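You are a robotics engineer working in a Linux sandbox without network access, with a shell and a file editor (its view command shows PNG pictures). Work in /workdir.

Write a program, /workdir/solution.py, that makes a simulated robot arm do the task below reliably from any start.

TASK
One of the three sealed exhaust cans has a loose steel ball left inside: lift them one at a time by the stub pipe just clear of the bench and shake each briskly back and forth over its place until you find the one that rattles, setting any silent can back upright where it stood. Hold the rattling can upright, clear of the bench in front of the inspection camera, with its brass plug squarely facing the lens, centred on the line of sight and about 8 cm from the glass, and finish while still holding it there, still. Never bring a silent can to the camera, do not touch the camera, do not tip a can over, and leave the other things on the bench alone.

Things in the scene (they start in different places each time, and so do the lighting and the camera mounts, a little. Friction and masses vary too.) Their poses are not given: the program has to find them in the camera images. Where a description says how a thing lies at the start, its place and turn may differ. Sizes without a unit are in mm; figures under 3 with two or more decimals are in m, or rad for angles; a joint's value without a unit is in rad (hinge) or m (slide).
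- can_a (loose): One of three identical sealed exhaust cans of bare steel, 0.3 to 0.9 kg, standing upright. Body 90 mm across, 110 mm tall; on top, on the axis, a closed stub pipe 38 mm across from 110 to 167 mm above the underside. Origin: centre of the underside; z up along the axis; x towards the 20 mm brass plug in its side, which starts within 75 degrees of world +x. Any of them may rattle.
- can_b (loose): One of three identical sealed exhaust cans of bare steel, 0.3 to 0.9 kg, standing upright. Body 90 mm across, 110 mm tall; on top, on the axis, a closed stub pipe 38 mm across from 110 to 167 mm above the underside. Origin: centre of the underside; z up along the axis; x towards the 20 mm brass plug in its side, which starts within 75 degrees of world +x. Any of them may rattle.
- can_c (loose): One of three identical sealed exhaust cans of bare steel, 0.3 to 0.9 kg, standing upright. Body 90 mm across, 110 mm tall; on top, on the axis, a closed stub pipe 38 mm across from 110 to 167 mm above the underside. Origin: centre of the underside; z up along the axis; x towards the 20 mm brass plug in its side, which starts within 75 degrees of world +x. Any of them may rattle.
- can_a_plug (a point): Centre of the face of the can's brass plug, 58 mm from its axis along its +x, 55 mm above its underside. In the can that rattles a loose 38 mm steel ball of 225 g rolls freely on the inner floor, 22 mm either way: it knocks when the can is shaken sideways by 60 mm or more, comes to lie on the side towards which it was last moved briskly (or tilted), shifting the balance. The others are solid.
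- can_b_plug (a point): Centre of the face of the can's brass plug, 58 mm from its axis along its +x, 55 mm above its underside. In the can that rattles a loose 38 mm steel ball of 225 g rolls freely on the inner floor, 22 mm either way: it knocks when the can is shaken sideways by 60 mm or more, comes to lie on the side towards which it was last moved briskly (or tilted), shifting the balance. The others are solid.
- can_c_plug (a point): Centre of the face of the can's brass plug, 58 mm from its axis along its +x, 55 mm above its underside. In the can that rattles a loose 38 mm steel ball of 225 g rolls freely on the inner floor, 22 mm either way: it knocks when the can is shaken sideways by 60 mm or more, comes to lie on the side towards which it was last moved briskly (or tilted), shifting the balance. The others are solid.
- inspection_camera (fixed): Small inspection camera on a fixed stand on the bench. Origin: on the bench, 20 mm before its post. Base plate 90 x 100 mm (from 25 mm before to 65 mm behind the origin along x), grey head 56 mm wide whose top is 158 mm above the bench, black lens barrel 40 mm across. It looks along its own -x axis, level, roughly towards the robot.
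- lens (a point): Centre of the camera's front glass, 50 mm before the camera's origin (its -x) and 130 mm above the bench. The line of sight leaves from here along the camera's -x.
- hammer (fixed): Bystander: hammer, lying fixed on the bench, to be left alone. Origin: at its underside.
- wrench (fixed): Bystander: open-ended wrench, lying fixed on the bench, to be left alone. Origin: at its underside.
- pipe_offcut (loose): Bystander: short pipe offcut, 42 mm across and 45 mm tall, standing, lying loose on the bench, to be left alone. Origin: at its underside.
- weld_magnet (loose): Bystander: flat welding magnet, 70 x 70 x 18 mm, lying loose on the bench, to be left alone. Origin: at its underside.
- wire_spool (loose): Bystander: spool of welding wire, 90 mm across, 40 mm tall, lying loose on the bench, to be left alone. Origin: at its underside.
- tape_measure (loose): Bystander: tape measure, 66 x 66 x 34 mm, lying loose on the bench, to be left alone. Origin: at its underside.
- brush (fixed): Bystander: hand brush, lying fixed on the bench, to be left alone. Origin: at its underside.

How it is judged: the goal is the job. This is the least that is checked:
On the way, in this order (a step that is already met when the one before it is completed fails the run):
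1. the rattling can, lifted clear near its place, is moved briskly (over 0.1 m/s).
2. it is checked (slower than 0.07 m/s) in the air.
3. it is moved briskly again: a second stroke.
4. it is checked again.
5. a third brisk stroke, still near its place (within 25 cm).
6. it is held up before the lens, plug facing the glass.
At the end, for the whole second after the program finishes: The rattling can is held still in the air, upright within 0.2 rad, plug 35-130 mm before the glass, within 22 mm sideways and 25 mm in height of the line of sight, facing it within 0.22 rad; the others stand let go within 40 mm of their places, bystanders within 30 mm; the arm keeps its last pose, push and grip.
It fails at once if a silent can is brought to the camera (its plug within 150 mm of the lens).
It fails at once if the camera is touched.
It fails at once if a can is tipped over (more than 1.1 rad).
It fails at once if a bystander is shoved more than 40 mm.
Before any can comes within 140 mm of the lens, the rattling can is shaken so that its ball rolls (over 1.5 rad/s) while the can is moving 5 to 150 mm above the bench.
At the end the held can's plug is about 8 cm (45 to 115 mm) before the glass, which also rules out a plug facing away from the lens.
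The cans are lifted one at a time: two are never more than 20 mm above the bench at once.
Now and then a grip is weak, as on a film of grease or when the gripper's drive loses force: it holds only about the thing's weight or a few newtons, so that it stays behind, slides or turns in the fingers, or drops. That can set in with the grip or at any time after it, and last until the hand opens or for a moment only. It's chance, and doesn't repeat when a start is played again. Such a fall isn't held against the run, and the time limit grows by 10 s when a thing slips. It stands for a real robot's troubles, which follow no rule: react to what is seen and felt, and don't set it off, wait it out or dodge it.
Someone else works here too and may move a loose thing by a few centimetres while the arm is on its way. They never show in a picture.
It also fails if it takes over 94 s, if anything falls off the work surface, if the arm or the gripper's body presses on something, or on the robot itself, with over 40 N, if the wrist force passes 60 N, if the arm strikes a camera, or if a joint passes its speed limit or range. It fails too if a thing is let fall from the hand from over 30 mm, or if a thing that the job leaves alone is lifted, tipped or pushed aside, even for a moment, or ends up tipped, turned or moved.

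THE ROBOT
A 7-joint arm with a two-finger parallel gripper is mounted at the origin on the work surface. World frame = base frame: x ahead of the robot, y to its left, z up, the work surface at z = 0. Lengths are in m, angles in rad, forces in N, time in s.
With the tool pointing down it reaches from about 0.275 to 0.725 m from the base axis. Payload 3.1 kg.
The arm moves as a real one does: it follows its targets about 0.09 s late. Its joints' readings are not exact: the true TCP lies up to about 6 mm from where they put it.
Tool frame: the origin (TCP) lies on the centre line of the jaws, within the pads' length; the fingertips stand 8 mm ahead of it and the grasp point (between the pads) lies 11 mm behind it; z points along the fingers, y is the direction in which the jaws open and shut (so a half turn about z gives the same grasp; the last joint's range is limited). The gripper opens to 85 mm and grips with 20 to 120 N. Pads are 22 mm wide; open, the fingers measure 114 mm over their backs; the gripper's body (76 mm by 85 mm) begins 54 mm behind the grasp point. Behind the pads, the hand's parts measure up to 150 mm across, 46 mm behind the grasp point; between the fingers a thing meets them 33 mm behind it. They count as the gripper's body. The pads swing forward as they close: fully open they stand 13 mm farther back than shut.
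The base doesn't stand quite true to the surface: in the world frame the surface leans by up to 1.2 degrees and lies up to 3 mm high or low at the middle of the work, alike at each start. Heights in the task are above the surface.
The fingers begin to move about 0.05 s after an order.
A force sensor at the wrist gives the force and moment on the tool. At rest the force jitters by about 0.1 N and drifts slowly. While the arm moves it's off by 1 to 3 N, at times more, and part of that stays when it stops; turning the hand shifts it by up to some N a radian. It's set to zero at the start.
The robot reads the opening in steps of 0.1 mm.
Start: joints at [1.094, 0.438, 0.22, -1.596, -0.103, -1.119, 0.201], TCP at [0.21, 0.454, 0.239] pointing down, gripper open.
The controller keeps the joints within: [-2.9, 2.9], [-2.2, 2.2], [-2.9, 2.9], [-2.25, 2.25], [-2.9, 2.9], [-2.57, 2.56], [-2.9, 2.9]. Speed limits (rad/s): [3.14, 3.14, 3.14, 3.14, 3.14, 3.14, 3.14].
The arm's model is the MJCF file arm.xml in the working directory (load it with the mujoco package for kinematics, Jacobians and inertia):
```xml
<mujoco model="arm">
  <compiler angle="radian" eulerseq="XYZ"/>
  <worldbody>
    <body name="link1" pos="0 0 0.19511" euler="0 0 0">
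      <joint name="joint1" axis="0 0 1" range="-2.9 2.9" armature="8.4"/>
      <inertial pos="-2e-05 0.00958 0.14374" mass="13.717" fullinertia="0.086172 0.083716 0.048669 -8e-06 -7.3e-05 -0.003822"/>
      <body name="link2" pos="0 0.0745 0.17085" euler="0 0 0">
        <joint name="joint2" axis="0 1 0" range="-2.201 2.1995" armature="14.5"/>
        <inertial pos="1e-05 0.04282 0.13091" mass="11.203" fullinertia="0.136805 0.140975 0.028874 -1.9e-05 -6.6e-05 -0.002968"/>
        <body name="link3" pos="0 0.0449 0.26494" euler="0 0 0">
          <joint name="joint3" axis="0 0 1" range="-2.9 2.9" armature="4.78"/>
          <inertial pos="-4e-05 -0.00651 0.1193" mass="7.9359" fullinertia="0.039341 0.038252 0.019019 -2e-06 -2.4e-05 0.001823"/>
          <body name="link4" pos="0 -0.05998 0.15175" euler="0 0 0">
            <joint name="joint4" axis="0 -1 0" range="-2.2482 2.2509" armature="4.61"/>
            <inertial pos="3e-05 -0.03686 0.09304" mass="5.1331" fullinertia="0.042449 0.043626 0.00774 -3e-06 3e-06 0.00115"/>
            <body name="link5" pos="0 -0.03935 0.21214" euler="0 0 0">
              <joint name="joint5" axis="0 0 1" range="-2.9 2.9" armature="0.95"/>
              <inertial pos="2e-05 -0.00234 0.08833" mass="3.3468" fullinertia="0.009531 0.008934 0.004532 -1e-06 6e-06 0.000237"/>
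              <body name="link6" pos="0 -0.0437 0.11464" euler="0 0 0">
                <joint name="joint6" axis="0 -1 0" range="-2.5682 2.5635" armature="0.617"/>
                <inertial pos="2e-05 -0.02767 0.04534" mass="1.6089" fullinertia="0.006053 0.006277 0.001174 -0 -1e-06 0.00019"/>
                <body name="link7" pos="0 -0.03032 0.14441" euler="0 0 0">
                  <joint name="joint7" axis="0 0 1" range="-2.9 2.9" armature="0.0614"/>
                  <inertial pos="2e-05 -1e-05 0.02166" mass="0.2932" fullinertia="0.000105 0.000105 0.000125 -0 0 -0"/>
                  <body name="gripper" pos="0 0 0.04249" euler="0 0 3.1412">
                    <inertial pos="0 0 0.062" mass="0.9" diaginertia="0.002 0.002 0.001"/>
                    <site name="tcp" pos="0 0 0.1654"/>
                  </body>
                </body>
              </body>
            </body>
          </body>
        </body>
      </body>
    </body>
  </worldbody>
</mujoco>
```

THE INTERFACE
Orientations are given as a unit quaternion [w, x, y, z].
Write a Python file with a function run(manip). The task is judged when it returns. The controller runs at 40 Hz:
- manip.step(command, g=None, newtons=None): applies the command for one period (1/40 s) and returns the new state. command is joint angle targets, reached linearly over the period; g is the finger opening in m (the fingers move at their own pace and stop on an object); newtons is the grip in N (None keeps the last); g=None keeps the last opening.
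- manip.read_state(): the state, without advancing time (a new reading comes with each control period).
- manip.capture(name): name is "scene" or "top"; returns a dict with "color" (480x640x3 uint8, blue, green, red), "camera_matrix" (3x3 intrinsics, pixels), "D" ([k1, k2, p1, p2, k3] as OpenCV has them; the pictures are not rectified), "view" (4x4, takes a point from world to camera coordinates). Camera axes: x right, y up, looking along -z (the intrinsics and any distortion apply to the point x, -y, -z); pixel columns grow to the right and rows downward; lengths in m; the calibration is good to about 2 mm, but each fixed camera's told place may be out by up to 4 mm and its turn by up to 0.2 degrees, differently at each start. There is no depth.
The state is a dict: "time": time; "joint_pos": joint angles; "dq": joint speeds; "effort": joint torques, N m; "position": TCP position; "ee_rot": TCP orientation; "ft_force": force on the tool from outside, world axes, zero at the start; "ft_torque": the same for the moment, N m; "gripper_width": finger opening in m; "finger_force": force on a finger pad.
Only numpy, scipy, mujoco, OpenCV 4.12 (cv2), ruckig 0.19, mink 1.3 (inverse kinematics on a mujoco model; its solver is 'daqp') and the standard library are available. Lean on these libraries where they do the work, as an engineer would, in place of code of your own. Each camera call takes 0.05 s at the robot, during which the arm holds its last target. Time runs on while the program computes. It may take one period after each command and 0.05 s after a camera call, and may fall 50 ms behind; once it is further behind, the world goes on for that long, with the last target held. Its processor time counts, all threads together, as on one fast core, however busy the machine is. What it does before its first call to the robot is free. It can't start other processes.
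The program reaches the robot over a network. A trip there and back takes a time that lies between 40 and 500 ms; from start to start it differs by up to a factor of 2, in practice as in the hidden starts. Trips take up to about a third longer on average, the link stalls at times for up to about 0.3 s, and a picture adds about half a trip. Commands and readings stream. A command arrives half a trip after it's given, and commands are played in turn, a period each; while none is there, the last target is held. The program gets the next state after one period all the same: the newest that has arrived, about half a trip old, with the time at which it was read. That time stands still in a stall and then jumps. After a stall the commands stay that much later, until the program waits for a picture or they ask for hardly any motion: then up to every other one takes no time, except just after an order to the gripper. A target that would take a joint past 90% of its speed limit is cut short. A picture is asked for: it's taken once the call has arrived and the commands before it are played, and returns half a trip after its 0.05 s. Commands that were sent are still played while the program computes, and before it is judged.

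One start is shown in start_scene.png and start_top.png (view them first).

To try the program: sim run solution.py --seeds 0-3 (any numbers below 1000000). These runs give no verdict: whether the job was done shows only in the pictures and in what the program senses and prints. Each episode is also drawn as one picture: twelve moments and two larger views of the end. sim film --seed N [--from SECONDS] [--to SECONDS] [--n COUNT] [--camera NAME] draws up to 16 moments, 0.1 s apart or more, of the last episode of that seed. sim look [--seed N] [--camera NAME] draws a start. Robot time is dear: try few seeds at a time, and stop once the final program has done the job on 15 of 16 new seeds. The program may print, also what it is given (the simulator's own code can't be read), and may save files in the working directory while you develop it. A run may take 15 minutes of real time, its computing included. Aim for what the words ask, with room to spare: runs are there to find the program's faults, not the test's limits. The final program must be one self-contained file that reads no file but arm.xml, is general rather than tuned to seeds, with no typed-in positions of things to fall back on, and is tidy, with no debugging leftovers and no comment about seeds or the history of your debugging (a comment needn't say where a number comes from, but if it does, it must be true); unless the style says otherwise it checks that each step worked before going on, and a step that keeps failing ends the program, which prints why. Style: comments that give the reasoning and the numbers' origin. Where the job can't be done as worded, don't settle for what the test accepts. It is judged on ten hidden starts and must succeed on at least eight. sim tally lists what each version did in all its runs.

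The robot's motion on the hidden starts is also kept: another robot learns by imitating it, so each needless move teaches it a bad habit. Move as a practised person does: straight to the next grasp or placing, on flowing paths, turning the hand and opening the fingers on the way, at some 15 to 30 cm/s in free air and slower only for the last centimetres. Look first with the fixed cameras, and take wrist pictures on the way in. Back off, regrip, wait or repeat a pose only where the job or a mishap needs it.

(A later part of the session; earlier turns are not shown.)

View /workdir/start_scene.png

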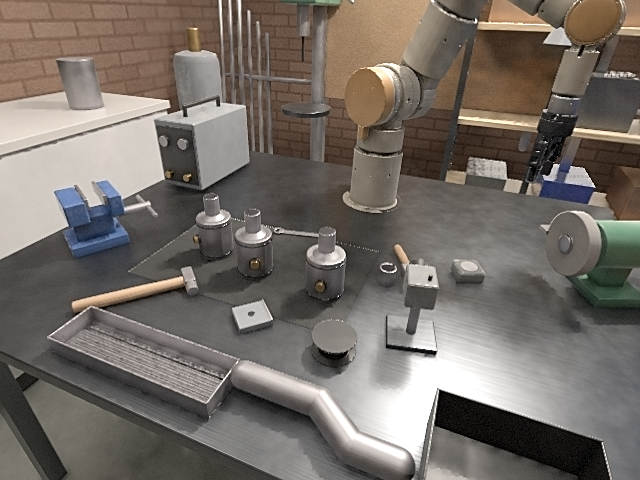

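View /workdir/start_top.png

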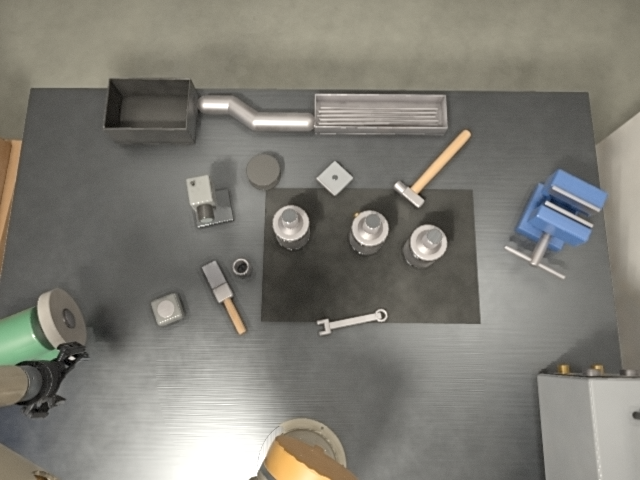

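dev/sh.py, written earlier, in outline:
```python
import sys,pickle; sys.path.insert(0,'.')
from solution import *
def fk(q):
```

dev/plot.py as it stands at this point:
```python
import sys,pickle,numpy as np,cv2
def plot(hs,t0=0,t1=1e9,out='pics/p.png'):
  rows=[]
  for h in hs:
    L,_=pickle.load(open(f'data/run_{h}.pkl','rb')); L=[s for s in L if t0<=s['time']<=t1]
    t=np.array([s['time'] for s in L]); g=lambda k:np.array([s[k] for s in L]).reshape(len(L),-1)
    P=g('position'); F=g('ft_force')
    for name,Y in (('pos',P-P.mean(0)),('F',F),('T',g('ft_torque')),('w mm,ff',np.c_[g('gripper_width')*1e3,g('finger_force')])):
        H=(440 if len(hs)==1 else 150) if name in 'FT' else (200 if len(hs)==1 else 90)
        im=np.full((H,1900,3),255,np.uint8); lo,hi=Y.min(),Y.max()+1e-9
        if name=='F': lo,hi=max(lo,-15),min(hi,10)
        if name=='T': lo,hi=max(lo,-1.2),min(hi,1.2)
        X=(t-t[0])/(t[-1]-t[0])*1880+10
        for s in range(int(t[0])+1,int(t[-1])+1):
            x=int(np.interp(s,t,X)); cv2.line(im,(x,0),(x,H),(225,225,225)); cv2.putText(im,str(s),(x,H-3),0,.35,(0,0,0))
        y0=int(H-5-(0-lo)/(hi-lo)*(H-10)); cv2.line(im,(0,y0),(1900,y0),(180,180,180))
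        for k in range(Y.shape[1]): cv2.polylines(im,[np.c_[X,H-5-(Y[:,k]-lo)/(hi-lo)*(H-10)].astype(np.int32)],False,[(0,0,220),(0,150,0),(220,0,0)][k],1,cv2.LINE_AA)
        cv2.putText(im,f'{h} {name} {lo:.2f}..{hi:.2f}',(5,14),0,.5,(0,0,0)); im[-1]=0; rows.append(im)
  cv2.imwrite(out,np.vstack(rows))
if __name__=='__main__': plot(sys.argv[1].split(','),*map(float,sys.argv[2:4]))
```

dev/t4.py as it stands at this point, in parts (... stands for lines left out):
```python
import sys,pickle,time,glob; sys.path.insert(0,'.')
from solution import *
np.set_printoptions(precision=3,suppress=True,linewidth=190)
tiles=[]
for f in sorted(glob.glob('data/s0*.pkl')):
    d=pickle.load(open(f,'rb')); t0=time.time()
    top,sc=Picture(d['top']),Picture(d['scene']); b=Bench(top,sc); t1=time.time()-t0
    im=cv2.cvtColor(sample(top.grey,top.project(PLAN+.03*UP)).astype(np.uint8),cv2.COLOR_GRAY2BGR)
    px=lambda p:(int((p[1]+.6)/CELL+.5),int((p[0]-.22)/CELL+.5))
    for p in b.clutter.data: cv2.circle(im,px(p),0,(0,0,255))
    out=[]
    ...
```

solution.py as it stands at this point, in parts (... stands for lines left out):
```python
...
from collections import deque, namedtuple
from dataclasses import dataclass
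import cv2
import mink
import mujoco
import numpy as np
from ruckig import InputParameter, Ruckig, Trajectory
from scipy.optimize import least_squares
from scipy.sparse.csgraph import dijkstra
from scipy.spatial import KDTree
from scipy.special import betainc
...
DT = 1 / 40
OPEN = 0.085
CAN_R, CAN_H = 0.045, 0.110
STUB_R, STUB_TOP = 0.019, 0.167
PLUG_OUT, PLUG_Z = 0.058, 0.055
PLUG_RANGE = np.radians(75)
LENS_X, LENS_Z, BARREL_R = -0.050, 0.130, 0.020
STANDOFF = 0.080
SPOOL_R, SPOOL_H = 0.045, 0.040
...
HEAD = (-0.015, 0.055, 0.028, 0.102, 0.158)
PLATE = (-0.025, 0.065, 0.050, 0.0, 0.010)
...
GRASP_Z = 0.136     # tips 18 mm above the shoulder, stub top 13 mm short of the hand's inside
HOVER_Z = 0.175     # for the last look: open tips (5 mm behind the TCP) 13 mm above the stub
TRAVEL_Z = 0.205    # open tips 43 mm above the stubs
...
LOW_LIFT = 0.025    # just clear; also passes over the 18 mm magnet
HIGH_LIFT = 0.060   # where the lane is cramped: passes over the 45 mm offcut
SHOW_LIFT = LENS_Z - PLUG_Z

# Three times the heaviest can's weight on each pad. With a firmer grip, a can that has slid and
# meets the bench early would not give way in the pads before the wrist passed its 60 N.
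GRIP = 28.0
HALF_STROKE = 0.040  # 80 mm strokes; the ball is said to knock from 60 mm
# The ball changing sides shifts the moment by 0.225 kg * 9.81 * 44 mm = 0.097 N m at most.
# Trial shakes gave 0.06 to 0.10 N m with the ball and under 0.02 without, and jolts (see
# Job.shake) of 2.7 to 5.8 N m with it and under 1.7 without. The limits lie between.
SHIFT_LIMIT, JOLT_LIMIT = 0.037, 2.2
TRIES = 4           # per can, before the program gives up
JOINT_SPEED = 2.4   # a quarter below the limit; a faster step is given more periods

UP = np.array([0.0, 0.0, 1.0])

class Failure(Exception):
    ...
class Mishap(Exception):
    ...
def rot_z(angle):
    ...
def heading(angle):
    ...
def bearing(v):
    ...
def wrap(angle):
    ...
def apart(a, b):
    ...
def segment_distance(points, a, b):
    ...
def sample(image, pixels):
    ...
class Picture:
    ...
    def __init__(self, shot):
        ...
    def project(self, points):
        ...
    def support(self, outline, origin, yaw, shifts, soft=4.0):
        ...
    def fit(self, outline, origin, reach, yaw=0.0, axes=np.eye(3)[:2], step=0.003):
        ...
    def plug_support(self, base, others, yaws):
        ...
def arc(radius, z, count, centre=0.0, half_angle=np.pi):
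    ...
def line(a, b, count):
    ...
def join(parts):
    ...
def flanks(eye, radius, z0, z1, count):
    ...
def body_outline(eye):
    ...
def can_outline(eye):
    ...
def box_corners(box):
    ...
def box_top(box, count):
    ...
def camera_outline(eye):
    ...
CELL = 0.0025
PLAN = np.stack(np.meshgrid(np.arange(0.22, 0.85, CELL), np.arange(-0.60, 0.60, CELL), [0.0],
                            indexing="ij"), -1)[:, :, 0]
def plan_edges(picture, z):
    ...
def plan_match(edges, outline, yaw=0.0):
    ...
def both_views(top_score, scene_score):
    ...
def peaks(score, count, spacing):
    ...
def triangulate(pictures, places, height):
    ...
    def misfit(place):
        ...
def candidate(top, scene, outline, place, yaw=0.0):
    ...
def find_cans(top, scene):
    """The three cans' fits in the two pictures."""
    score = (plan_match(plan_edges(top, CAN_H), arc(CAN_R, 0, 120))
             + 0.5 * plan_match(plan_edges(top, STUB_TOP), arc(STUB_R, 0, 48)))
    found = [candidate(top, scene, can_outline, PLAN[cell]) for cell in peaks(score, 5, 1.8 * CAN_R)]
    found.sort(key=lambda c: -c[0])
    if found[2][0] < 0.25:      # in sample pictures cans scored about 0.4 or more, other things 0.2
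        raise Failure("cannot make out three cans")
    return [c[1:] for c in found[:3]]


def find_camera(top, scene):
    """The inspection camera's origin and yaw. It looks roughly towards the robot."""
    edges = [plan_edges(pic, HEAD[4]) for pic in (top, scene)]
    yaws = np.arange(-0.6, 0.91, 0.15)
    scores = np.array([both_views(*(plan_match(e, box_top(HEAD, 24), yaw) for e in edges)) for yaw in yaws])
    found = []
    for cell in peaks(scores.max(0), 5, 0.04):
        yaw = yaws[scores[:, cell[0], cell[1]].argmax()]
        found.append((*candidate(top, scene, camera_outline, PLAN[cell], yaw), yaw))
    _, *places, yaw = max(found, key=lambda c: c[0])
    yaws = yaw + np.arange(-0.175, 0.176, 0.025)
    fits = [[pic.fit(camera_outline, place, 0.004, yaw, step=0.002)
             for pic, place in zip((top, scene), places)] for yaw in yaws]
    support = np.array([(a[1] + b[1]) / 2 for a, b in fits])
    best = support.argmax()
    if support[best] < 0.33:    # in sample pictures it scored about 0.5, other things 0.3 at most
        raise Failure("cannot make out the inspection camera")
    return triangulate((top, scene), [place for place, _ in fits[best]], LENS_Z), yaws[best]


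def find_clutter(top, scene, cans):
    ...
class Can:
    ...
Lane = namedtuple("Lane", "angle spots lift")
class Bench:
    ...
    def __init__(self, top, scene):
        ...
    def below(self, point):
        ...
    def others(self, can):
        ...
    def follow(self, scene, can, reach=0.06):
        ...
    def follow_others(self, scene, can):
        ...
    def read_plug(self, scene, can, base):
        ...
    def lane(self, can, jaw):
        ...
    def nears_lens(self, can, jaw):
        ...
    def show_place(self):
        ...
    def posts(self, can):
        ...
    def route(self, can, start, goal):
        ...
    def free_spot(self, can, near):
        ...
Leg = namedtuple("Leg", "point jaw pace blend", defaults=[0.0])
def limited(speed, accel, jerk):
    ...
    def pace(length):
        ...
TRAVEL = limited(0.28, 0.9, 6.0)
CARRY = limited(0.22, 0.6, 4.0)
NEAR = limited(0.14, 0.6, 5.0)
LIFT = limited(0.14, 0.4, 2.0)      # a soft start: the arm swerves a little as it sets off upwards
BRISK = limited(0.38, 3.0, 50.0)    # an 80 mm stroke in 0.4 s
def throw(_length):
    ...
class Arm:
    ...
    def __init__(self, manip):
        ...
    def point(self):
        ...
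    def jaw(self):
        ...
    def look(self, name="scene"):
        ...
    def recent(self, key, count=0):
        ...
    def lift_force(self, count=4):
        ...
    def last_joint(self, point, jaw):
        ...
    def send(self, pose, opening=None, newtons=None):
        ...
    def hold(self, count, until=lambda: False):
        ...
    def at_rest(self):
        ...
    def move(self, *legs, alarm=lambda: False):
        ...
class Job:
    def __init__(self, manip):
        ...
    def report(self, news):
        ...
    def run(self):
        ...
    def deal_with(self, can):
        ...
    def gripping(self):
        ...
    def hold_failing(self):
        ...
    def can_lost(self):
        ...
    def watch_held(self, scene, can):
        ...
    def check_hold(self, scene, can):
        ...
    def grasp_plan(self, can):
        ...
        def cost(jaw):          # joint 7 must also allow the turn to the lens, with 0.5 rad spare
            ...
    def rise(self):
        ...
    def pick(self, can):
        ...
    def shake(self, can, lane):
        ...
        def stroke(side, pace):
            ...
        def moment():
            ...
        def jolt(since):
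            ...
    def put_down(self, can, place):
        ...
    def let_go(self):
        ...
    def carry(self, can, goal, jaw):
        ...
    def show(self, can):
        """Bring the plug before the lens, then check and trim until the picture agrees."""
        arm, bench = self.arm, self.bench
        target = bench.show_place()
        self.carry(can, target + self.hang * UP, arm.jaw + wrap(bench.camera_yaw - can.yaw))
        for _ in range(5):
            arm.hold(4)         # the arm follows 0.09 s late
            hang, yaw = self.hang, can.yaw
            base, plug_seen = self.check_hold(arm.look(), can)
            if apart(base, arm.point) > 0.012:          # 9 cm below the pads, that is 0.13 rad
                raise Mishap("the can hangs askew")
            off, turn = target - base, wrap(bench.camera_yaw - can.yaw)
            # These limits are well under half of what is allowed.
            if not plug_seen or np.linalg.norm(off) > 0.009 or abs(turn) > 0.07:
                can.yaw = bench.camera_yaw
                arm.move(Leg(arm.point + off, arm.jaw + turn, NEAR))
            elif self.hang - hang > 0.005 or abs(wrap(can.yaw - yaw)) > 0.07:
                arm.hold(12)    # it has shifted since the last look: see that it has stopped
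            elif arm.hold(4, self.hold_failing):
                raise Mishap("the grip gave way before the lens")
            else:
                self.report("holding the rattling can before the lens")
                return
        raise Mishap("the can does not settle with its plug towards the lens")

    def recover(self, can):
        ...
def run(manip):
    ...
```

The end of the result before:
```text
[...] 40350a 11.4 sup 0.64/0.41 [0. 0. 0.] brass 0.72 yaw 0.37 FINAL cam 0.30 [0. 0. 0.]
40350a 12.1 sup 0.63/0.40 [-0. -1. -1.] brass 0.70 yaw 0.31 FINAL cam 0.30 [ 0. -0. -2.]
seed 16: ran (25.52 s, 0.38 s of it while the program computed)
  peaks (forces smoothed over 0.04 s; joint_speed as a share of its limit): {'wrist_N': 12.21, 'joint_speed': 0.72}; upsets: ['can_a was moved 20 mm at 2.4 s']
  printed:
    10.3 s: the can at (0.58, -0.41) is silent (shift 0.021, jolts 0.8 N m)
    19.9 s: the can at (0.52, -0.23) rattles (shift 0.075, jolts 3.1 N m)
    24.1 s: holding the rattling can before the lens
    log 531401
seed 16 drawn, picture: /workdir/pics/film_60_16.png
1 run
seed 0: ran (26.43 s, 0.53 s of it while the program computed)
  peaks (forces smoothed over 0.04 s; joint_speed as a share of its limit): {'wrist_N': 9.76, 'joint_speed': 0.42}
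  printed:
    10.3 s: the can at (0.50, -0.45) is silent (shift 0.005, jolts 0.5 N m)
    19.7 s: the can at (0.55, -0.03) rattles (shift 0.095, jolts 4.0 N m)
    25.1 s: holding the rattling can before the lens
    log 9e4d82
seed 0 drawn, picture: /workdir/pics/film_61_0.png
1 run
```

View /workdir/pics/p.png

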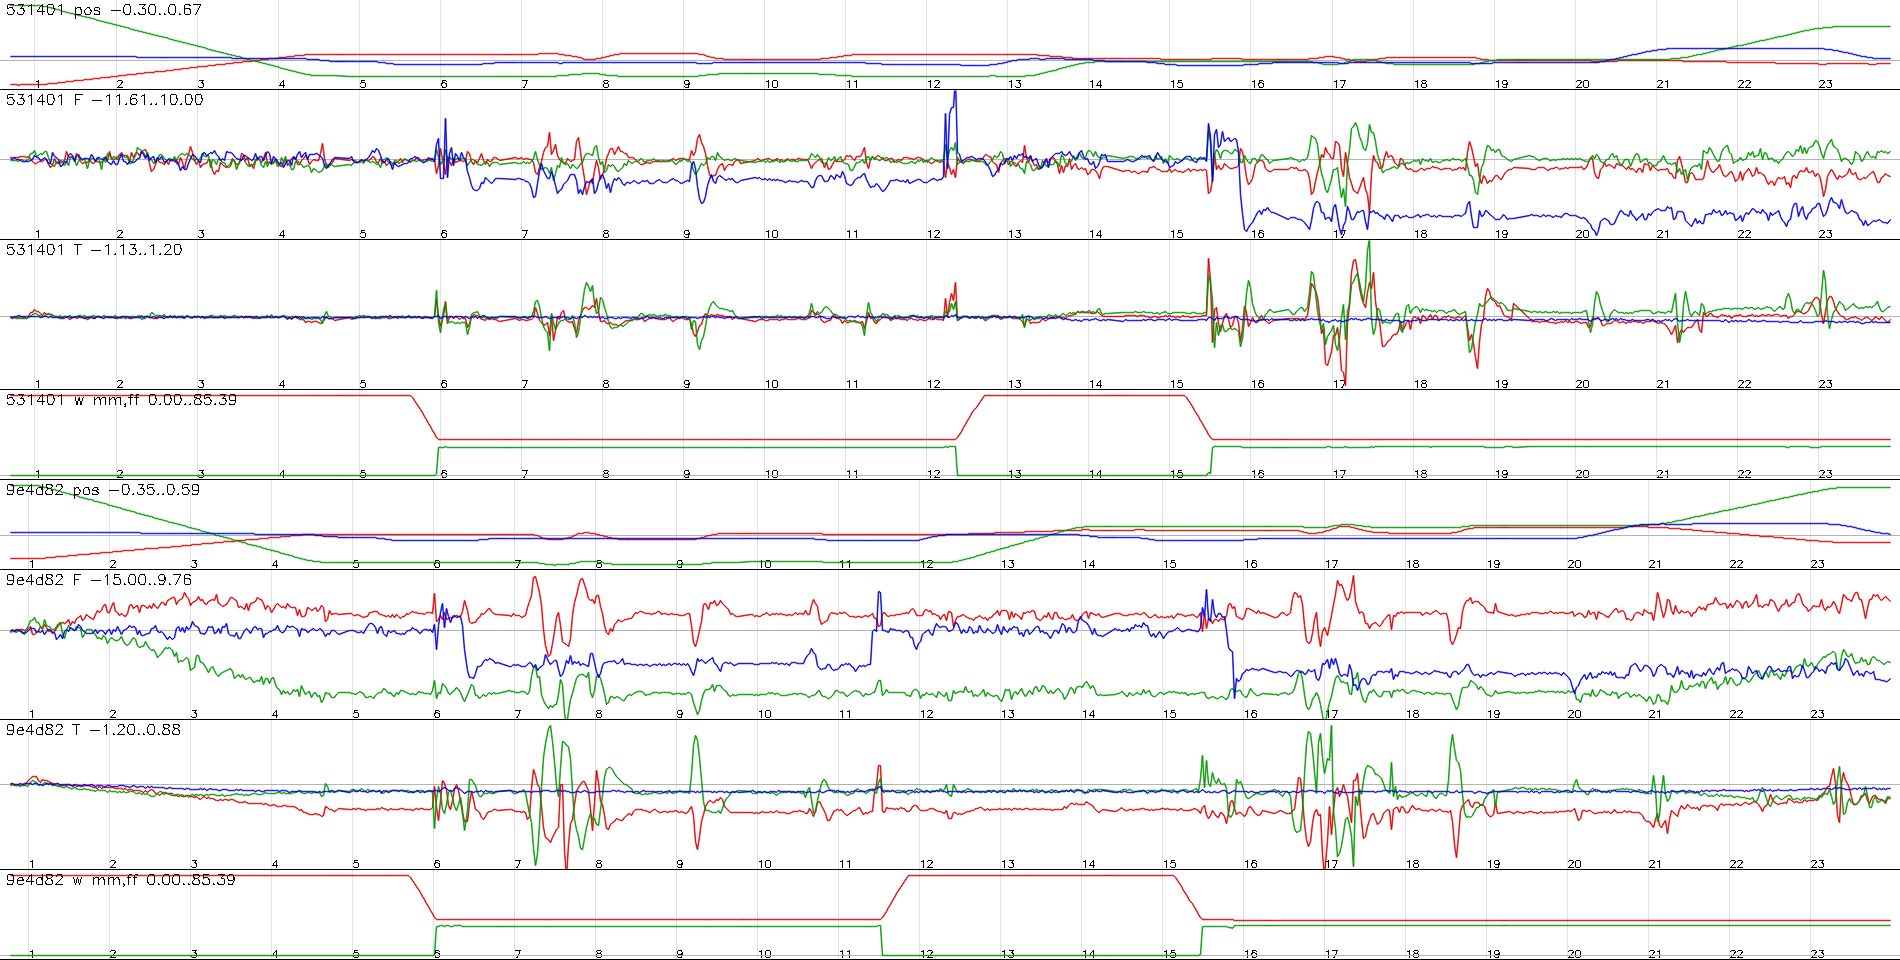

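```bash
cd /workdir; python - <<'E'
import sys,glob; sys.path.insert(0,'/workdir/dev')
from sh import *
for f in sorted(glob.glob('data/run_*.pkl')):
    L,pics=pickle.load(open(f,'rb'))
    L=[s for s in L if s['finger_force']<.5]
    if len(L)<250: continue
    g=lambda k:np.array([s[k] for s in L]); T,q=g('ft_torque')[:,:2],g('joint_pos')
    yaw=np.unwrap([bearing(fk(x)[1]) for x in q]); r=[]
    for v in (q[:,6],yaw):
        A=np.c_[v,v*0+1]; w=np.linalg.lstsq(A,T,rcond=None)[0]; r+=[np.linalg.norm(w[0]).round(3),(A@w-T).std().round(3)]
    print(f[-10:-4],'q7',r[:2],'yaw',r[2:])
L,pics=pickle.load(open('data/run_531401.pkl','rb'))
P=np.array([s['position'] for s in L if 7<s['time']<10]); print(np.linalg.norm(P[2:]-P[:-2],axis=1)[::2]*20)
E
python dev/plot.py b5c15c 5 13; sim film --seed 20 --from 12.3 --to 13.8 --n 2
```

View /workdir/pics/p.png

```text
1a50f1 q7 [np.float64(0.008), np.float64(0.037)] yaw [np.float64(10.51), np.float64(0.032)]
34fd72 q7 [np.float64(0.022), np.float64(0.029)] yaw [np.float64(0.028), np.float64(0.027)]
4e8efe q7 [np.float64(0.009), np.float64(0.03)] yaw [np.float64(0.026), np.float64(0.029)]
531401 q7 [np.float64(0.027), np.float64(0.033)] yaw [np.float64(0.153), np.float64(0.028)]
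674506 q7 [np.float64(0.017), np.float64(0.033)] yaw [np.float64(0.074), np.float64(0.034)]
6a7b57 q7 [np.float64(0.047), np.float64(0.033)] yaw [np.float64(0.04), np.float64(0.031)]
6b5a5b q7 [np.float64(0.044), np.float64(0.029)] yaw [np.float64(0.035), np.float64(0.029)]
7d275e q7 [np.float64(0.115), np.float64(0.058)] yaw [np.float64(0.141), np.float64(0.031)]
8650c4 q7 [np.float64(0.016), np.float64(0.033)] yaw [np.float64(0.029), np.float64(0.031)]
932589 q7 [np.float64(0.003), np.float64(0.031)] yaw [np.float64(0.089), np.float64(0.028)]
9e4d82 q7 [np.float64(0.233), np.float64(0.087)] yaw [np.float64(0.186), np.float64(0.035)]
b426af q7 [np.float64(0.023), np.float64(0.024)] yaw [np.float64(0.08), np.float64(0.024)]
d7597e q7 [np.float64(0.012), np.float64(0.034)] yaw [np.float64(0.025), np.float64(0.034)]
[0.006 0.005 0.045 0.12  0.116 0.076 0.071 0.128 0.172 0.176 0.175 0.18  0.193 0.274 0.269 0.137 0.024 0.146 0.209 0.263 0.289 0.258 0.197 0.139 0.09  0.05  0.022 0.012 0.018 0.01  0.009 0.003 0.008
 0.005 0.006 0.001 0.001 0.011 0.011 0.004 0.002 0.03  0.119 0.201 0.292 0.313 0.259 0.186 0.128 0.084 0.048 0.022 0.012 0.039 0.008 0.007]
picture: /workdir/pics/part_1_20.png
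```

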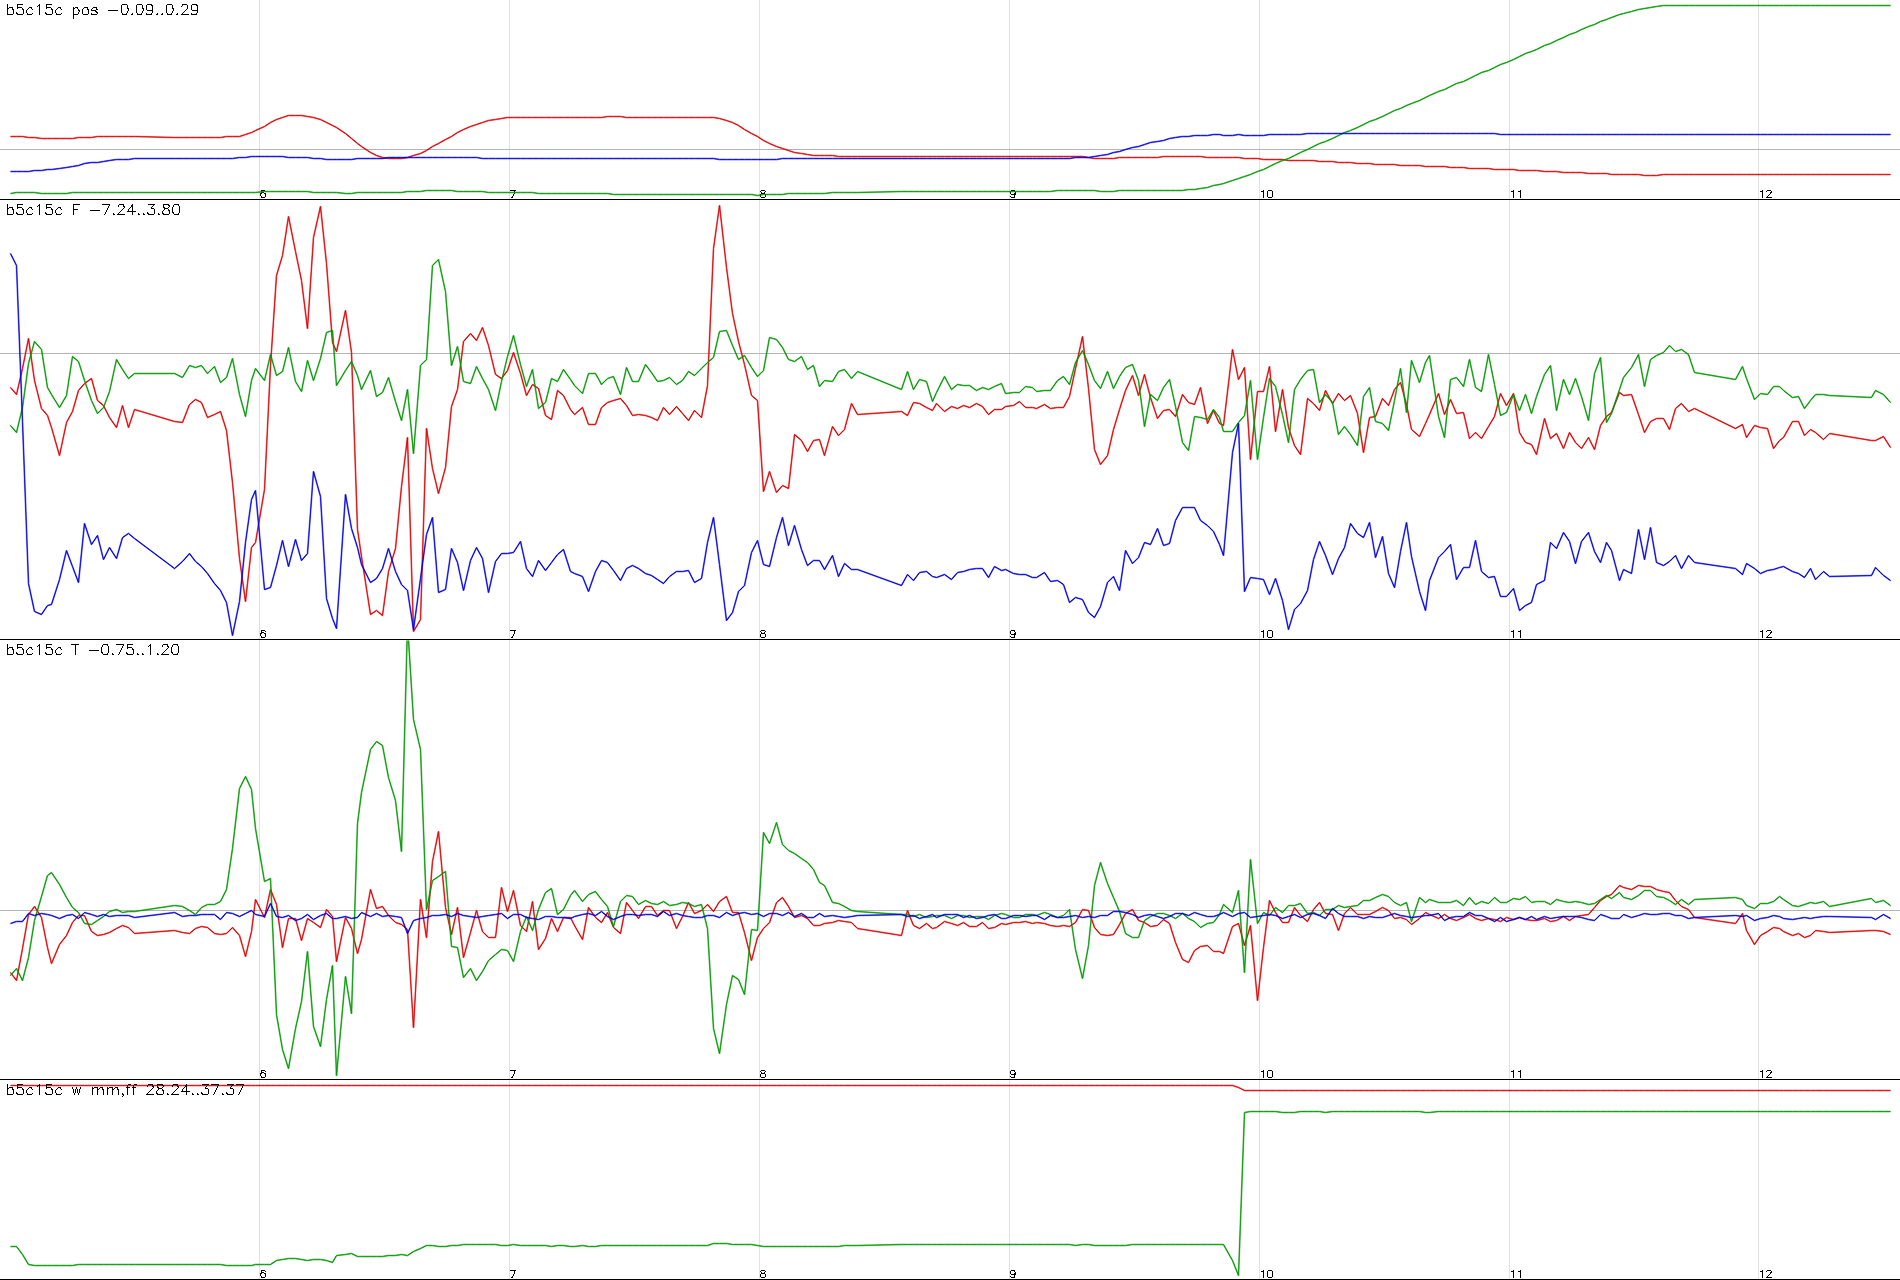

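```bash
cd /workdir; python - <<'E'
s=open('/workdir/solution.py').read()
def rep(a,b):
    global s
    assert s.count(a)==1,a
    s=s.replace(a,b)
rep('''        self.carry(can, target + self.hang * UP, arm.jaw + wrap(bench.camera_yaw - can.yaw))
''','''
        def facing_jaw():
            jaw = arm.jaw + wrap(bench.camera_yaw - can.yaw)
            if abs(arm.last_joint(target, jaw)) > 2.8:      # its range is 2.9
                raise Mishap("with this grasp the wrist cannot turn the plug to the lens")
            return jaw

        self.carry(can, target + self.hang * UP, facing_jaw())
''')
rep('''off, turn = target - base, wrap(bench.camera_yaw - can.yaw)''','''off, jaw = target - base, facing_jaw()''')
rep("abs(turn) > 0.07","abs(jaw - arm.jaw) > 0.07")
rep("Leg(arm.point + off, arm.jaw + turn, NEAR)","Leg(arm.point + off, jaw, NEAR)")
rep('''gave 0.06 to 0.10 N m with the ball and under 0.02 without, and jolts (see
# Job.shake) of 2.7 to 5.8 N m with it and under 1.7 without.''','''gave 0.05 to 0.10 N m with the ball and under 0.025 without, and jolts (see
# Job.shake) of 2.7 to 6.4 N m with it and up to 2.0 without.''')
open('/workdir/solution.py','w').write(s)
E
python - <<'E'
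import sys,pickle,glob; sys.path.insert(0,'/workdir')
import solution as S, numpy as np
c0=S.candidate; rec=[]
def c(*a):
    r=c0(*a); rec.append(r[0]); return r
S.candidate=c; A=[]
for f in sorted(glob.glob('data/s0*.pkl')):
    d=pickle.load(open(f,'rb')); rec.clear(); S.Bench(S.Picture(d['top']),S.Picture(d['scene']))
    a,b=sorted(rec[:5]),sorted(rec[5:]); A.append([a[2],a[1],b[4],b[3]])
print(np.min(A,0),np.max(A,0))
E
awk 'length>110' solution.py; sed -n '1,75p;/^class Job/,$p' solution.py
```

```text
[0.41018964 0.03976916 0.41243891 0.13417219] [0.54721047 0.23073098 0.55912945 0.24348671]
                spots = can.place + (offset + np.linspace(-HALF_STROKE, HALF_STROKE, 5))[:, None] * heading(angle)
"""Find the exhaust can that rattles and hold it up to the inspection camera.

Seeing   The cans and the inspection camera are found by fitting their outlines to the edges
         in the two fixed pictures. Later the arm hides the bench from above, so the cans are
         followed, standing or held, in the scene picture alone.
Hearing  Two signs of the ball are read from the wrist moment. Its knocks show as sharp jolts.
         And it stays on the side to which it was last thrown, so the last two strokes of a
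         shake each end in a short rest, and the moments in the two rests are compared.
Mishaps  A can that stays behind, slides or drops is set down or found again, and taken anew.

A hand pose is (x, y, z, jaw): the TCP with the tool pointing down, and the heading along
which the jaws shut. Units are m, rad, N and s.
"""
from collections import deque, namedtuple
from dataclasses import dataclass

import cv2
import mink
import mujoco
import numpy as np
from ruckig import InputParameter, Ruckig, Trajectory
from scipy.optimize import least_squares
from scipy.sparse.csgraph import dijkstra
from scipy.spatial import KDTree
from scipy.special import betainc

cv2.setNumThreads(1)        # the time of all threads counts, so more of them gain nothing

# Sizes from the task description.
DT = 1 / 40
OPEN = 0.085
CAN_R, CAN_H = 0.045, 0.110
STUB_R, STUB_TOP = 0.019, 0.167
PLUG_OUT, PLUG_Z = 0.058, 0.055
PLUG_RANGE = np.radians(75)
LENS_X, LENS_Z, BARREL_R = -0.050, 0.130, 0.020
STANDOFF = 0.080
SPOOL_R, SPOOL_H = 0.045, 0.040
# Boxes of the inspection camera: front x, back x, half width, bottom z, top z. The head's
# length and bottom and the plate's thickness are not given; they were matched to pictures.
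HEAD = (-0.015, 0.055, 0.028, 0.102, 0.158)
PLATE = (-0.025, 0.065, 0.050, 0.0, 0.010)

# Heights of the TCP above a can's underside.
GRASP_Z = 0.136     # tips 18 mm above the shoulder, stub top 13 mm short of the hand's inside
HOVER_Z = 0.175     # for the last look: open tips (5 mm behind the TCP) 13 mm above the stub
TRAVEL_Z = 0.205    # open tips 43 mm above the stubs
# Heights of a held can's underside above the bench.
LOW_LIFT = 0.025    # just clear; also passes over the 18 mm magnet
HIGH_LIFT = 0.060   # where the lane is cramped: passes over the 45 mm offcut
SHOW_LIFT = LENS_Z - PLUG_Z

# Three times the heaviest can's weight on each pad. With a firmer grip, a can that has slid and
# meets the bench early would not give way in the pads before the wrist passed its 60 N.
GRIP = 28.0
HALF_STROKE = 0.040  # 80 mm strokes; the ball is said to knock from 60 mm
# The ball changing sides shifts the moment by 0.225 kg * 9.81 * 44 mm = 0.097 N m at most.
# Trial shakes gave 0.05 to 0.10 N m with the ball and under 0.025 without, and jolts (see
# Job.shake) of 2.7 to 6.4 N m with it and up to 2.0 without. The limits lie between.
SHIFT_LIMIT, JOLT_LIMIT = 0.037, 2.2
TRIES = 4           # per can, before the program gives up
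JOINT_SPEED = 2.4   # a quarter below the limit; a faster step is given more periods

UP = np.array([0.0, 0.0, 1.0])


class Failure(Exception):
    """The job cannot go on."""


class Mishap(Exception):
    """The hand has no sound hold of the can, which must be taken anew."""


def rot_z(angle):
class Job:
    def __init__(self, manip):
        self.arm = Arm(manip)
        self.bench = Bench(self.arm.look("top"), self.arm.look())
        self.hang = GRASP_Z     # how far the held can's underside is below the TCP
        self.laden = 0.0        # the vertical wrist force with the can hanging still
        self.weight = 0.0

    def report(self, news):
        print(f"{self.arm.state['time']:.1f} s: {news}")

    def run(self):
        for _ in range(2):      # if all three seem silent, one was misheard: go round once more
            untried = list(self.bench.cans)
            while untried:
                # Nearest first. But a can that would near the lens comes last: by then it can
                # only be the one that rattles.
                can = min(untried, key=lambda c: (self.bench.nears_lens(c, self.arm.jaw),
                                                  apart(c.place, self.arm.point)))
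                untried.remove(can)
                can.rattles = None
                self.deal_with(can)
                if can.rattles:
                    return
        raise Failure("none of the cans rattles")

    def deal_with(self, can):
        """Shake a can, then show it or put it back. After a mishap, do what is still undone."""
        for _ in range(TRIES):
            try:
                lane = self.pick(can)
                if can.rattles is None:
                    self.shake(can, lane)
                if can.rattles:
                    self.show(can)
                else:
                    self.put_down(can, can.home)
                return
            except Mishap as mishap:
                self.report(mishap)
                self.recover(can)
                if can.rattles is False and apart(can.place, can.home) < 0.015:
                    return
        raise Failure(f"no sound hold of a can in {TRIES} tries")

    # ---- senses

    def gripping(self):
        """The 38 mm stub reads 37 mm between the squeezed pads, and less if caught by their edges."""
        return abs(self.arm.state["gripper_width"] - 0.037) < 0.003

    def hold_failing(self):
        """The jaws are empty, or their force has been gone for 0.1 s."""
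        return not self.gripping() or self.arm.recent("finger_force", 4).max() < 0.4 * GRIP

    def can_lost(self):
        """As above, or the bench has taken the weight. Shaking alone sways the mean by some 1.3 N."""
        return self.hold_failing() or self.arm.lift_force(10) - self.laden > max(2.2, 0.6 * self.weight)

    def watch_held(self, scene, can):
        """Measure in a picture how the can hangs. Returns where it is and if its plug showed."""
        expected = self.arm.point - GRASP_Z * UP + can.bias
        # The fingers fix its distance from the camera, so one view gives height and side.
        axes = np.array([heading(bearing(scene.eye - expected) + np.pi / 2), UP])
        base, support = max((scene.fit(body_outline, expected - drop * UP, 0.012, axes=axes)
                             for drop in (0.0, 0.024)), key=lambda fit: fit[1])
        if support < 0.15 or not self.gripping():
            raise Mishap("the can is not in the hand")
        self.hang = self.arm.point[2] - base[2]
        return base - can.bias, self.bench.read_plug(scene, can, base)

    def check_hold(self, scene, can):
        """As above, and insist that at least half the pads' 37 mm is on its stub."""
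        seen = self.watch_held(scene, can)
        if self.hang > GRASP_Z + 0.016 or self.hold_failing():
            raise Mishap("the can has slid in the fingers")
        return seen

    # ---- steps

    def grasp_plan(self, can):
        """Jaw heading and lane. Shaken along the jaws, the can cannot swing between the pads."""
        arm, bench = self.arm, self.bench
        lane = bench.lane(can, arm.jaw)

        def cost(jaw):          # joint 7 must also allow the turn to the lens, with 0.5 rad spare
            ends = (arm.last_joint(can.place, jaw),
                    arm.last_joint(bench.show_place(), jaw + wrap(bench.camera_yaw - can.yaw)))
            return abs(jaw - arm.jaw) + 100 * max(np.abs(ends).max() - 2.4, 0.0)

        return min(lane.angle + np.pi * np.arange(-1, 2), key=cost), lane

    def rise(self):
        """The leg that takes the open fingers up past the stubs before they move sideways."""
        clear = self.bench.below(self.arm.point) + (TRAVEL_Z + 0.005) * UP
        return [Leg(clear, self.arm.jaw, TRAVEL, 0.025)] if self.arm.point[2] < clear[2] - 0.025 else []

    def pick(self, can):
        """Take a can by its stub and lift it. Returns the lane in which it may be shaken."""
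        arm, bench = self.arm, self.bench
        jaw, _ = self.grasp_plan(can)
        arm.move(*self.rise(), Leg(can.place + TRAVEL_Z * UP, jaw, TRAVEL, 0.05),
                 Leg(can.place + HOVER_Z * UP, jaw, NEAR))

        # Someone may have moved this can or a neighbour, so look again, as late as can be:
        # from here on a finger could land on a stub that is no longer in its place.
        scene, aimed_at = arm.look(), can.place
        bench.follow_others(scene, can)
        if not (bench.follow(scene, can) or bench.follow(scene, can, reach=0.12)):
            raise Mishap("the can is not where it was")
        jaw, lane = self.grasp_plan(can)
        shift = [Leg(can.place + HOVER_Z * UP, jaw, NEAR, 0.008)] if apart(can.place, aimed_at) > 0 else []
        free = arm.lift_force()
        if not arm.move(*shift, Leg(can.place + GRASP_Z * UP, jaw, NEAR),
                        alarm=lambda: arm.lift_force(2) > free + 10.0):
            raise Mishap("the fingers met something on the way down")

        arm.send(arm.pose, 0.0, GRIP)
        empty = arm.lift_force()
        arm.hold(40, lambda: arm.state["finger_force"] > 0.7 * GRIP)
        if not self.gripping() or arm.state["finger_force"] < 0.5 * GRIP:
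            raise Mishap("the fingers did not close firmly on the stub")
        if can.home is None:
            can.home = can.place

        arm.move(Leg(arm.point + lane.lift * UP, jaw, LIFT))
        # A can left behind may drag on the pads as hard as a light one weighs, so look as well.
        self.check_hold(arm.look(), can)
        arm.hold(3)
        self.laden = arm.lift_force(3)
        self.weight = empty - self.laden
        return lane

    def shake(self, can, lane):
        """Shake the can over its place and tell whether it rattles."""
        arm = self.arm
        centre, along = np.r_[lane.spots.mean(0)[:2], arm.point[2]], heading(arm.jaw)
        if along @ (self.bench.show_place() - centre) > 0:
            along = -along      # so the last stroke already heads for the camera
        across = np.cross(UP, along)

        def stroke(side, pace):
            if not arm.move(Leg(centre + side * HALF_STROKE * along, arm.jaw, pace), alarm=self.can_lost):
                raise Mishap("the can slipped while being shaken")

        def moment():
            """The moment about the level axis across the lane, smoothed over 0.45 s of rest."""
            if not arm.hold(80, lambda: self.can_lost() or len(arm.at_rest()) >= 18):
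                raise Failure("the arm does not come to rest")
            if self.can_lost():
                raise Mishap("the can slipped while being shaken")
            return np.average(arm.recent("ft_torque", 18), 0, np.hanning(20)[1:-1]) @ across

        def jolt(since):
            """Mean of the eight largest fourth differences, in which smooth motion cancels."""
            times, moments = arm.recent("time"), arm.recent("ft_torque") @ across
            unbroken = (times[:-4] > since) & (times[4:] - times[:-4] < 5 * DT)
            return np.sort(np.abs(np.diff(moments, 4))[unbroken])[-8:].mean()

        shifts = []
        for _ in range(2):      # if the two signs disagree, shake again and go by the mean shift
            began = arm.state["time"]
            stroke(1, BRISK)
            stroke(-1, BRISK)
            stroke(1, throw)
            ahead = moment()
            stroke(-1, throw)
            scene = arm.look()          # the picture fills the wait for the arm to calm down
            self.check_hold(scene, can)
            self.bench.follow_others(scene, can)
            shifts.append(ahead - moment())
            shift, jolts = np.mean(shifts), jolt(began)
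            if (shift > SHIFT_LIMIT) == (jolts > JOLT_LIMIT):
                break
        can.rattles = bool(shift > SHIFT_LIMIT)
        self.report(f"the can at ({can.home[0]:.2f}, {can.home[1]:.2f}) "
                    f"{'rattles' if can.rattles else 'is silent'} (shift {shift:.3f}, jolts {jolts:.1f} N m)")

    def put_down(self, can, place):
        """Stand the held can on `place`, feeling for the bench, and let go."""
        arm = self.arm
        self.laden = arm.lift_force()
        # The picture gives the hang to about 3 mm, so the brisk part ends 4 mm short.
        slid = max(self.hang - GRASP_Z, 0.0)
        short = place + (GRASP_Z + slid + 0.004) * UP
        over = np.r_[place[:2], arm.point[2] + slid]
        if not arm.move(Leg(over, arm.jaw, CARRY, 0.015), Leg(short, arm.jaw, NEAR),
                        alarm=lambda: self.can_lost() or arm.lift_force(2) - self.laden > self.weight + 3.0):
            raise Mishap("the can slipped on its way down")
        # The arm pushes back with some 12 N per mm. So the target never leads the last reading
        # by more than 2.5 mm, however late that is. Below its grasp height the can must be down.
        floor = place[2] + GRASP_Z - 0.003
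        for _ in range(160):
            if arm.lift_force(1) - self.laden > 0.5 * self.weight + 1.5 or arm.point[2] < floor:
                break
            lowest = arm.state["position"][2] - 0.0025
            arm.send(np.r_[arm.point[:2], np.clip(lowest, arm.point[2] - 0.014 * DT, arm.point[2]), arm.jaw])
        else:
            raise Failure("the can does not come down on the bench")
        if not self.gripping():
            raise Mishap("the can dropped on its way down")
        can.place = place
        self.let_go()

    def let_go(self):
        arm = self.arm
        arm.send(arm.pose, OPEN)
        if not arm.hold(60, lambda: arm.state["gripper_width"] > 2 * STUB_R + 0.008):
            raise Failure("the gripper does not open")

    def carry(self, can, goal, jaw):
        """Take the held can to the TCP point `goal`: low, since it may drop, around the others."""
        arm, bench = self.arm, self.bench
        corners, height = bench.route(can, arm.point, goal), goal[2]
        if corners is None:     # hemmed in: over their stubs then, with 3 cm to spare
            corners, height = [goal], bench.below(arm.point)[2] + self.hang + STUB_TOP + 0.03
        points = [np.r_[corner[:2], height] for corner in (arm.point, *corners)] + [goal]
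        if height > goal[2]:    # that high, the upright hand reaches only 0.65 m
            points[0][:2] *= min(1.0, 0.65 / np.hypot(*points[0][:2]))
        # The hand turns evenly along the way.
        way = np.cumsum([0.0] + [apart(a, b) for a, b in zip(points, points[1:])])
        jaws = arm.jaw + (jaw - arm.jaw) * (way + 1e-9) / (way[-1] + 1e-9)
        blends = [0.018] + [0.05] * len(corners) + [0.0]
        start_yaw, start_jaw = can.yaw, arm.jaw
        arrived = arm.move(*(Leg(p, j, CARRY, b) for p, j, b in zip(points, jaws, blends)),
                           alarm=self.hold_failing)
        can.yaw = wrap(start_yaw + arm.jaw - start_jaw)
        if not arrived:
            raise Mishap("the can slipped while being carried")

    def show(self, can):
        """Bring the plug before the lens, then check and trim until the picture agrees."""
        arm, bench = self.arm, self.bench
        target = bench.show_place()

        def facing_jaw():
            jaw = arm.jaw + wrap(bench.camera_yaw - can.yaw)
            if abs(arm.last_joint(target, jaw)) > 2.8:      # its range is 2.9
                raise Mishap("with this grasp the wrist cannot turn the plug to the lens")
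            return jaw

        self.carry(can, target + self.hang * UP, facing_jaw())
        for _ in range(5):
            arm.hold(4)         # the arm follows 0.09 s late
            hang, yaw = self.hang, can.yaw
            base, plug_seen = self.check_hold(arm.look(), can)
            if apart(base, arm.point) > 0.012:          # 9 cm below the pads, that is 0.13 rad
                raise Mishap("the can hangs askew")
            off, jaw = target - base, facing_jaw()
            # These limits are well under half of what is allowed.
            if not plug_seen or np.linalg.norm(off) > 0.009 or abs(jaw - arm.jaw) > 0.07:
                can.yaw = bench.camera_yaw
                arm.move(Leg(arm.point + off, jaw, NEAR))
            elif self.hang - hang > 0.005 or abs(wrap(can.yaw - yaw)) > 0.07:
                arm.hold(12)    # it has shifted since the last look: see that it has stopped
            elif arm.hold(4, self.hold_failing):
                raise Mishap("the grip gave way before the lens")
            else:
                self.report("holding the rattling can before the lens")
                return
        raise Mishap("the can does not settle with its plug towards the lens")

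    def recover(self, can):
        """End with the hand open above the cans and this one found standing on the bench."""
        arm, bench = self.arm, self.bench
        arm.hold(4)             # time for the jaws to close, if they are empty
        if self.gripping() and can.home is not None:
            try:
                base, _ = self.watch_held(arm.look(), can)
                if base[2] > bench.below(base)[2] + 0.005:      # still hanging: stand it down
                    near_home = apart(base, can.home) < 0.09
                    self.put_down(can, can.home if near_home else bench.free_spot(can, base))
            except Mishap:
                pass            # it has left the hand after all, and is looked for below
        self.let_go()
        can.place = bench.below(arm.point)
        arm.move(*self.rise())
        for reach in (0.06, 0.12, 0.18):
            if bench.follow(arm.look(), can, reach):
                return
            arm.hold(16)        # it may still be rocking
        raise Failure("the can cannot be found standing upright")


def run(manip):
    try:
        Job(manip).run()
    except Failure as failure:
        print(f"Stopped: {failure}")
```

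```bash
cd /workdir; python - <<'E'
s=open('/workdir/solution.py').read()
def rep(a,b):
    global s
    assert s.count(a)==1,a
    s=s.replace(a,b)
rep("SHOW_LIFT = LENS_Z - PLUG_Z\n","")
rep("pads' 37 mm is on","pads' length is on")
rep("cans scored about 0.4 or more, other things 0.2","cans scored over 0.4, other things less than this")
rep("it scored about 0.5, other things 0.3 at most","it scored over 0.4, other things under 0.3")
rep('''                spots = can.place + (offset + np.linspace(-HALF_STROKE, HALF_STROKE, 5))[:, None] * heading(angle)
''','''                spots = can.place + np.outer(offset + HALF_STROKE * np.linspace(-1, 1, 5), heading(angle))
''')
rep(s[s.index("    def run(self):\n"):s.index("                if can.rattles is None:\n                    self.shake")],'''    def run(self):
        def priority(can):
            """Nearest first. But a can that would near the lens comes last: by then it can
            only be the one that rattles."""
            return self.bench.nears_lens(can, self.arm.jaw), apart(can.place, self.arm.point)

        for _ in range(2):      # if all three seem silent, one was misheard: go round once more
            untried = list(self.bench.cans)
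            while untried:
                can = min(untried, key=priority)
                moved = self.approach(can)
                if moved and min(untried, key=priority) is not can:
                    continue
                untried.remove(can)
                can.rattles = None
                self.deal_with(can)
                if can.rattles:
                    return
        raise Failure("none of the cans rattles")

    def deal_with(self, can):
        """Shake a can, then show it or put it back. After a mishap, do what is still undone."""
        for attempt in range(TRIES):
            try:
                if attempt:
                    self.approach(can)
                lane = self.pick(can)
''')
rep(s[s.index("    def pick(self, can):"):s.index("        free = arm.lift_force()")],'''    def approach(self, can):
        """Go to just above a can and look again. True if it has been moved."""
        arm, bench = self.arm, self.bench
        jaw, _ = self.grasp_plan(can)
        arm.move(*self.rise(), Leg(can.place + TRAVEL_Z * UP, jaw, TRAVEL, 0.05),
                 Leg(can.place + HOVER_Z * UP, jaw, NEAR))
        # Someone may have moved this can or a neighbour. The look comes as late as can be,
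        # since from here on a finger could land on a stub that is no longer in its place.
        scene = arm.look()
        bench.follow_others(scene, can)
        if not (bench.follow(scene, can) or bench.follow(scene, can, reach=0.12)):
            self.report("the can is hard to see: trying where it was last seen")
        return apart(can.place, arm.point) > 0.001

    def pick(self, can):
        """From above a can, take it by the stub and lift it. Returns the lane for shaking it."""
        arm = self.arm
        jaw, lane = self.grasp_plan(can)
        moved = apart(can.place, arm.point) > 0.001
        shift = [Leg(can.place + HOVER_Z * UP, jaw, NEAR, 0.008)] if moved else []
''')
rep("arm.hold(40, lambda: arm.state[\"finger_force\"]","arm.hold(50, lambda: arm.state[\"finger_force\"]")
rep(s[s.index("        arm.hold(4)             # time for the jaws"):s.index("        self.let_go()\n        can.place = bench.below")],'''        for _ in range(TRIES):
            arm.hold(4)         # time for the jaws to close, if they are empty
            if not self.gripping():
                break
            try:
                base, _ = self.watch_held(arm.look(), can)
                if can.home is not None and base[2] > bench.below(base)[2] + 0.005:     # it still hangs
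                    near_home = apart(base, can.home) < 0.09
                    self.put_down(can, can.home if near_home else bench.free_spot(can, base))
                break
            except Mishap as mishap:
                self.report(mishap)
        else:
            raise Failure("the can cannot be set down safely")
''')
open('/workdir/solution.py','w').write(s)
E
awk 'length>112' solution.py; sim run solution.py --seeds 100-107 | grep -v drawn
```

```text
seed 100: ran (34.73 s, 0.62 s of it while the program computed)
  peaks (forces smoothed over 0.04 s; joint_speed as a share of its limit): {'wrist_N': 13.36, 'joint_speed': 0.63}
  printed:
    9.1 s: the can at (0.54, -0.07) is silent (shift 0.007, jolts 1.0 N m)
    18.1 s: the can at (0.52, -0.23) is silent (shift 0.008, jolts 0.7 N m)
    27.9 s: the can at (0.47, -0.44) rattles (shift 0.071, jolts 3.6 N m)
    33.4 s: holding the rattling can before the lens
seed 101: ran (22.15 s, 0.59 s of it while the program computed)
  peaks (forces smoothed over 0.04 s; joint_speed as a share of its limit): {'wrist_N': 18.47, 'joint_speed': 0.51}
  printed:
    8.9 s: the can at (0.51, 0.08) is silent (shift -0.012, jolts 0.9 N m)
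    18.1 s: the can at (0.43, -0.07) rattles (shift 0.091, jolts 9.0 N m)
    20.8 s: holding the rattling can before the lens
seed 102: ran (13.6 s, 0.63 s of it while the program computed)
  peaks (forces smoothed over 0.04 s; joint_speed as a share of its limit): {'wrist_N': 9.09, 'joint_speed': 0.38}; upsets: ['can_a was moved 26 mm at 2.8 s']
  printed:
    9.6 s: the can at (0.49, 0.01) rattles (shift 0.077, jolts 5.1 N m)
    12.2 s: holding the rattling can before the lens
seed 103: ran (37.33 s, 0.62 s of it while the program computed)
  peaks (forces smoothed over 0.04 s; joint_speed as a share of its limit): {'wrist_N': 11.15, 'joint_speed': 0.5}; upsets: ['can_a was moved 18 mm at 2.8 s']
  printed:
    12.5 s: the can at (0.57, -0.02) is silent (shift 0.018, jolts 0.9 N m)
    22.2 s: the can at (0.54, -0.21) is silent (shift 0.000, jolts 0.6 N m)
    31.5 s: the can at (0.48, -0.40) rattles (shift 0.065, jolts 3.9 N m)
    36.0 s: holding the rattling can before the lens
seed 104: ran (13.16 s, 0.66 s of it while the program computed)
  peaks (forces smoothed over 0.04 s; joint_speed as a share of its limit): {'wrist_N': 9.49, 'joint_speed': 0.39}
  printed:
    9.0 s: the can at (0.51, 0.02) rattles (shift 0.089, jolts 5.1 N m)
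    11.8 s: holding the rattling can before the lens
seed 105: ran (36.56 s, 0.64 s of it while the program computed)
  peaks (forces smoothed over 0.04 s; joint_speed as a share of its limit): {'wrist_N': 18.97, 'joint_speed': 0.71}; upsets: ['can_a was moved 29 mm at 3.7 s']
  printed:
    11.1 s: the can at (0.65, -0.06) is silent (shift -0.007, jolts 0.7 N m)
    20.6 s: the can at (0.44, -0.19) is silent (shift -0.013, jolts 1.3 N m)
    30.0 s: the can at (0.44, -0.35) rattles (shift 0.100, jolts 3.4 N m)
    35.2 s: holding the rattling can before the lens
seed 106: ran (36.79 s, 0.6 s of it while the program computed)
  peaks (forces smoothed over 0.04 s; joint_speed as a share of its limit): {'wrist_N': 12.82, 'joint_speed': 0.42}
  printed:
    9.2 s: the can at (0.52, -0.06) is silent (shift 0.002, jolts 1.0 N m)
    18.3 s: the can at (0.55, -0.19) is silent (shift 0.000, jolts 0.7 N m)
    29.8 s: the can at (0.55, -0.39) rattles (shift 0.067, jolts 4.1 N m)
    35.4 s: holding the rattling can before the lens
seed 107: ran (24.64 s, 0.53 s of it while the program computed)
  peaks (forces smoothed over 0.04 s; joint_speed as a share of its limit): {'wrist_N': 17.35, 'joint_speed': 0.37}
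  printed:
    8.9 s: the can at (0.47, 0.10) is silent (shift -0.003, jolts 1.0 N m)
    18.6 s: the can at (0.44, -0.13) rattles (shift 0.056, jolts 5.7 N m)
    23.3 s: holding the rattling can before the lens
8 run
```

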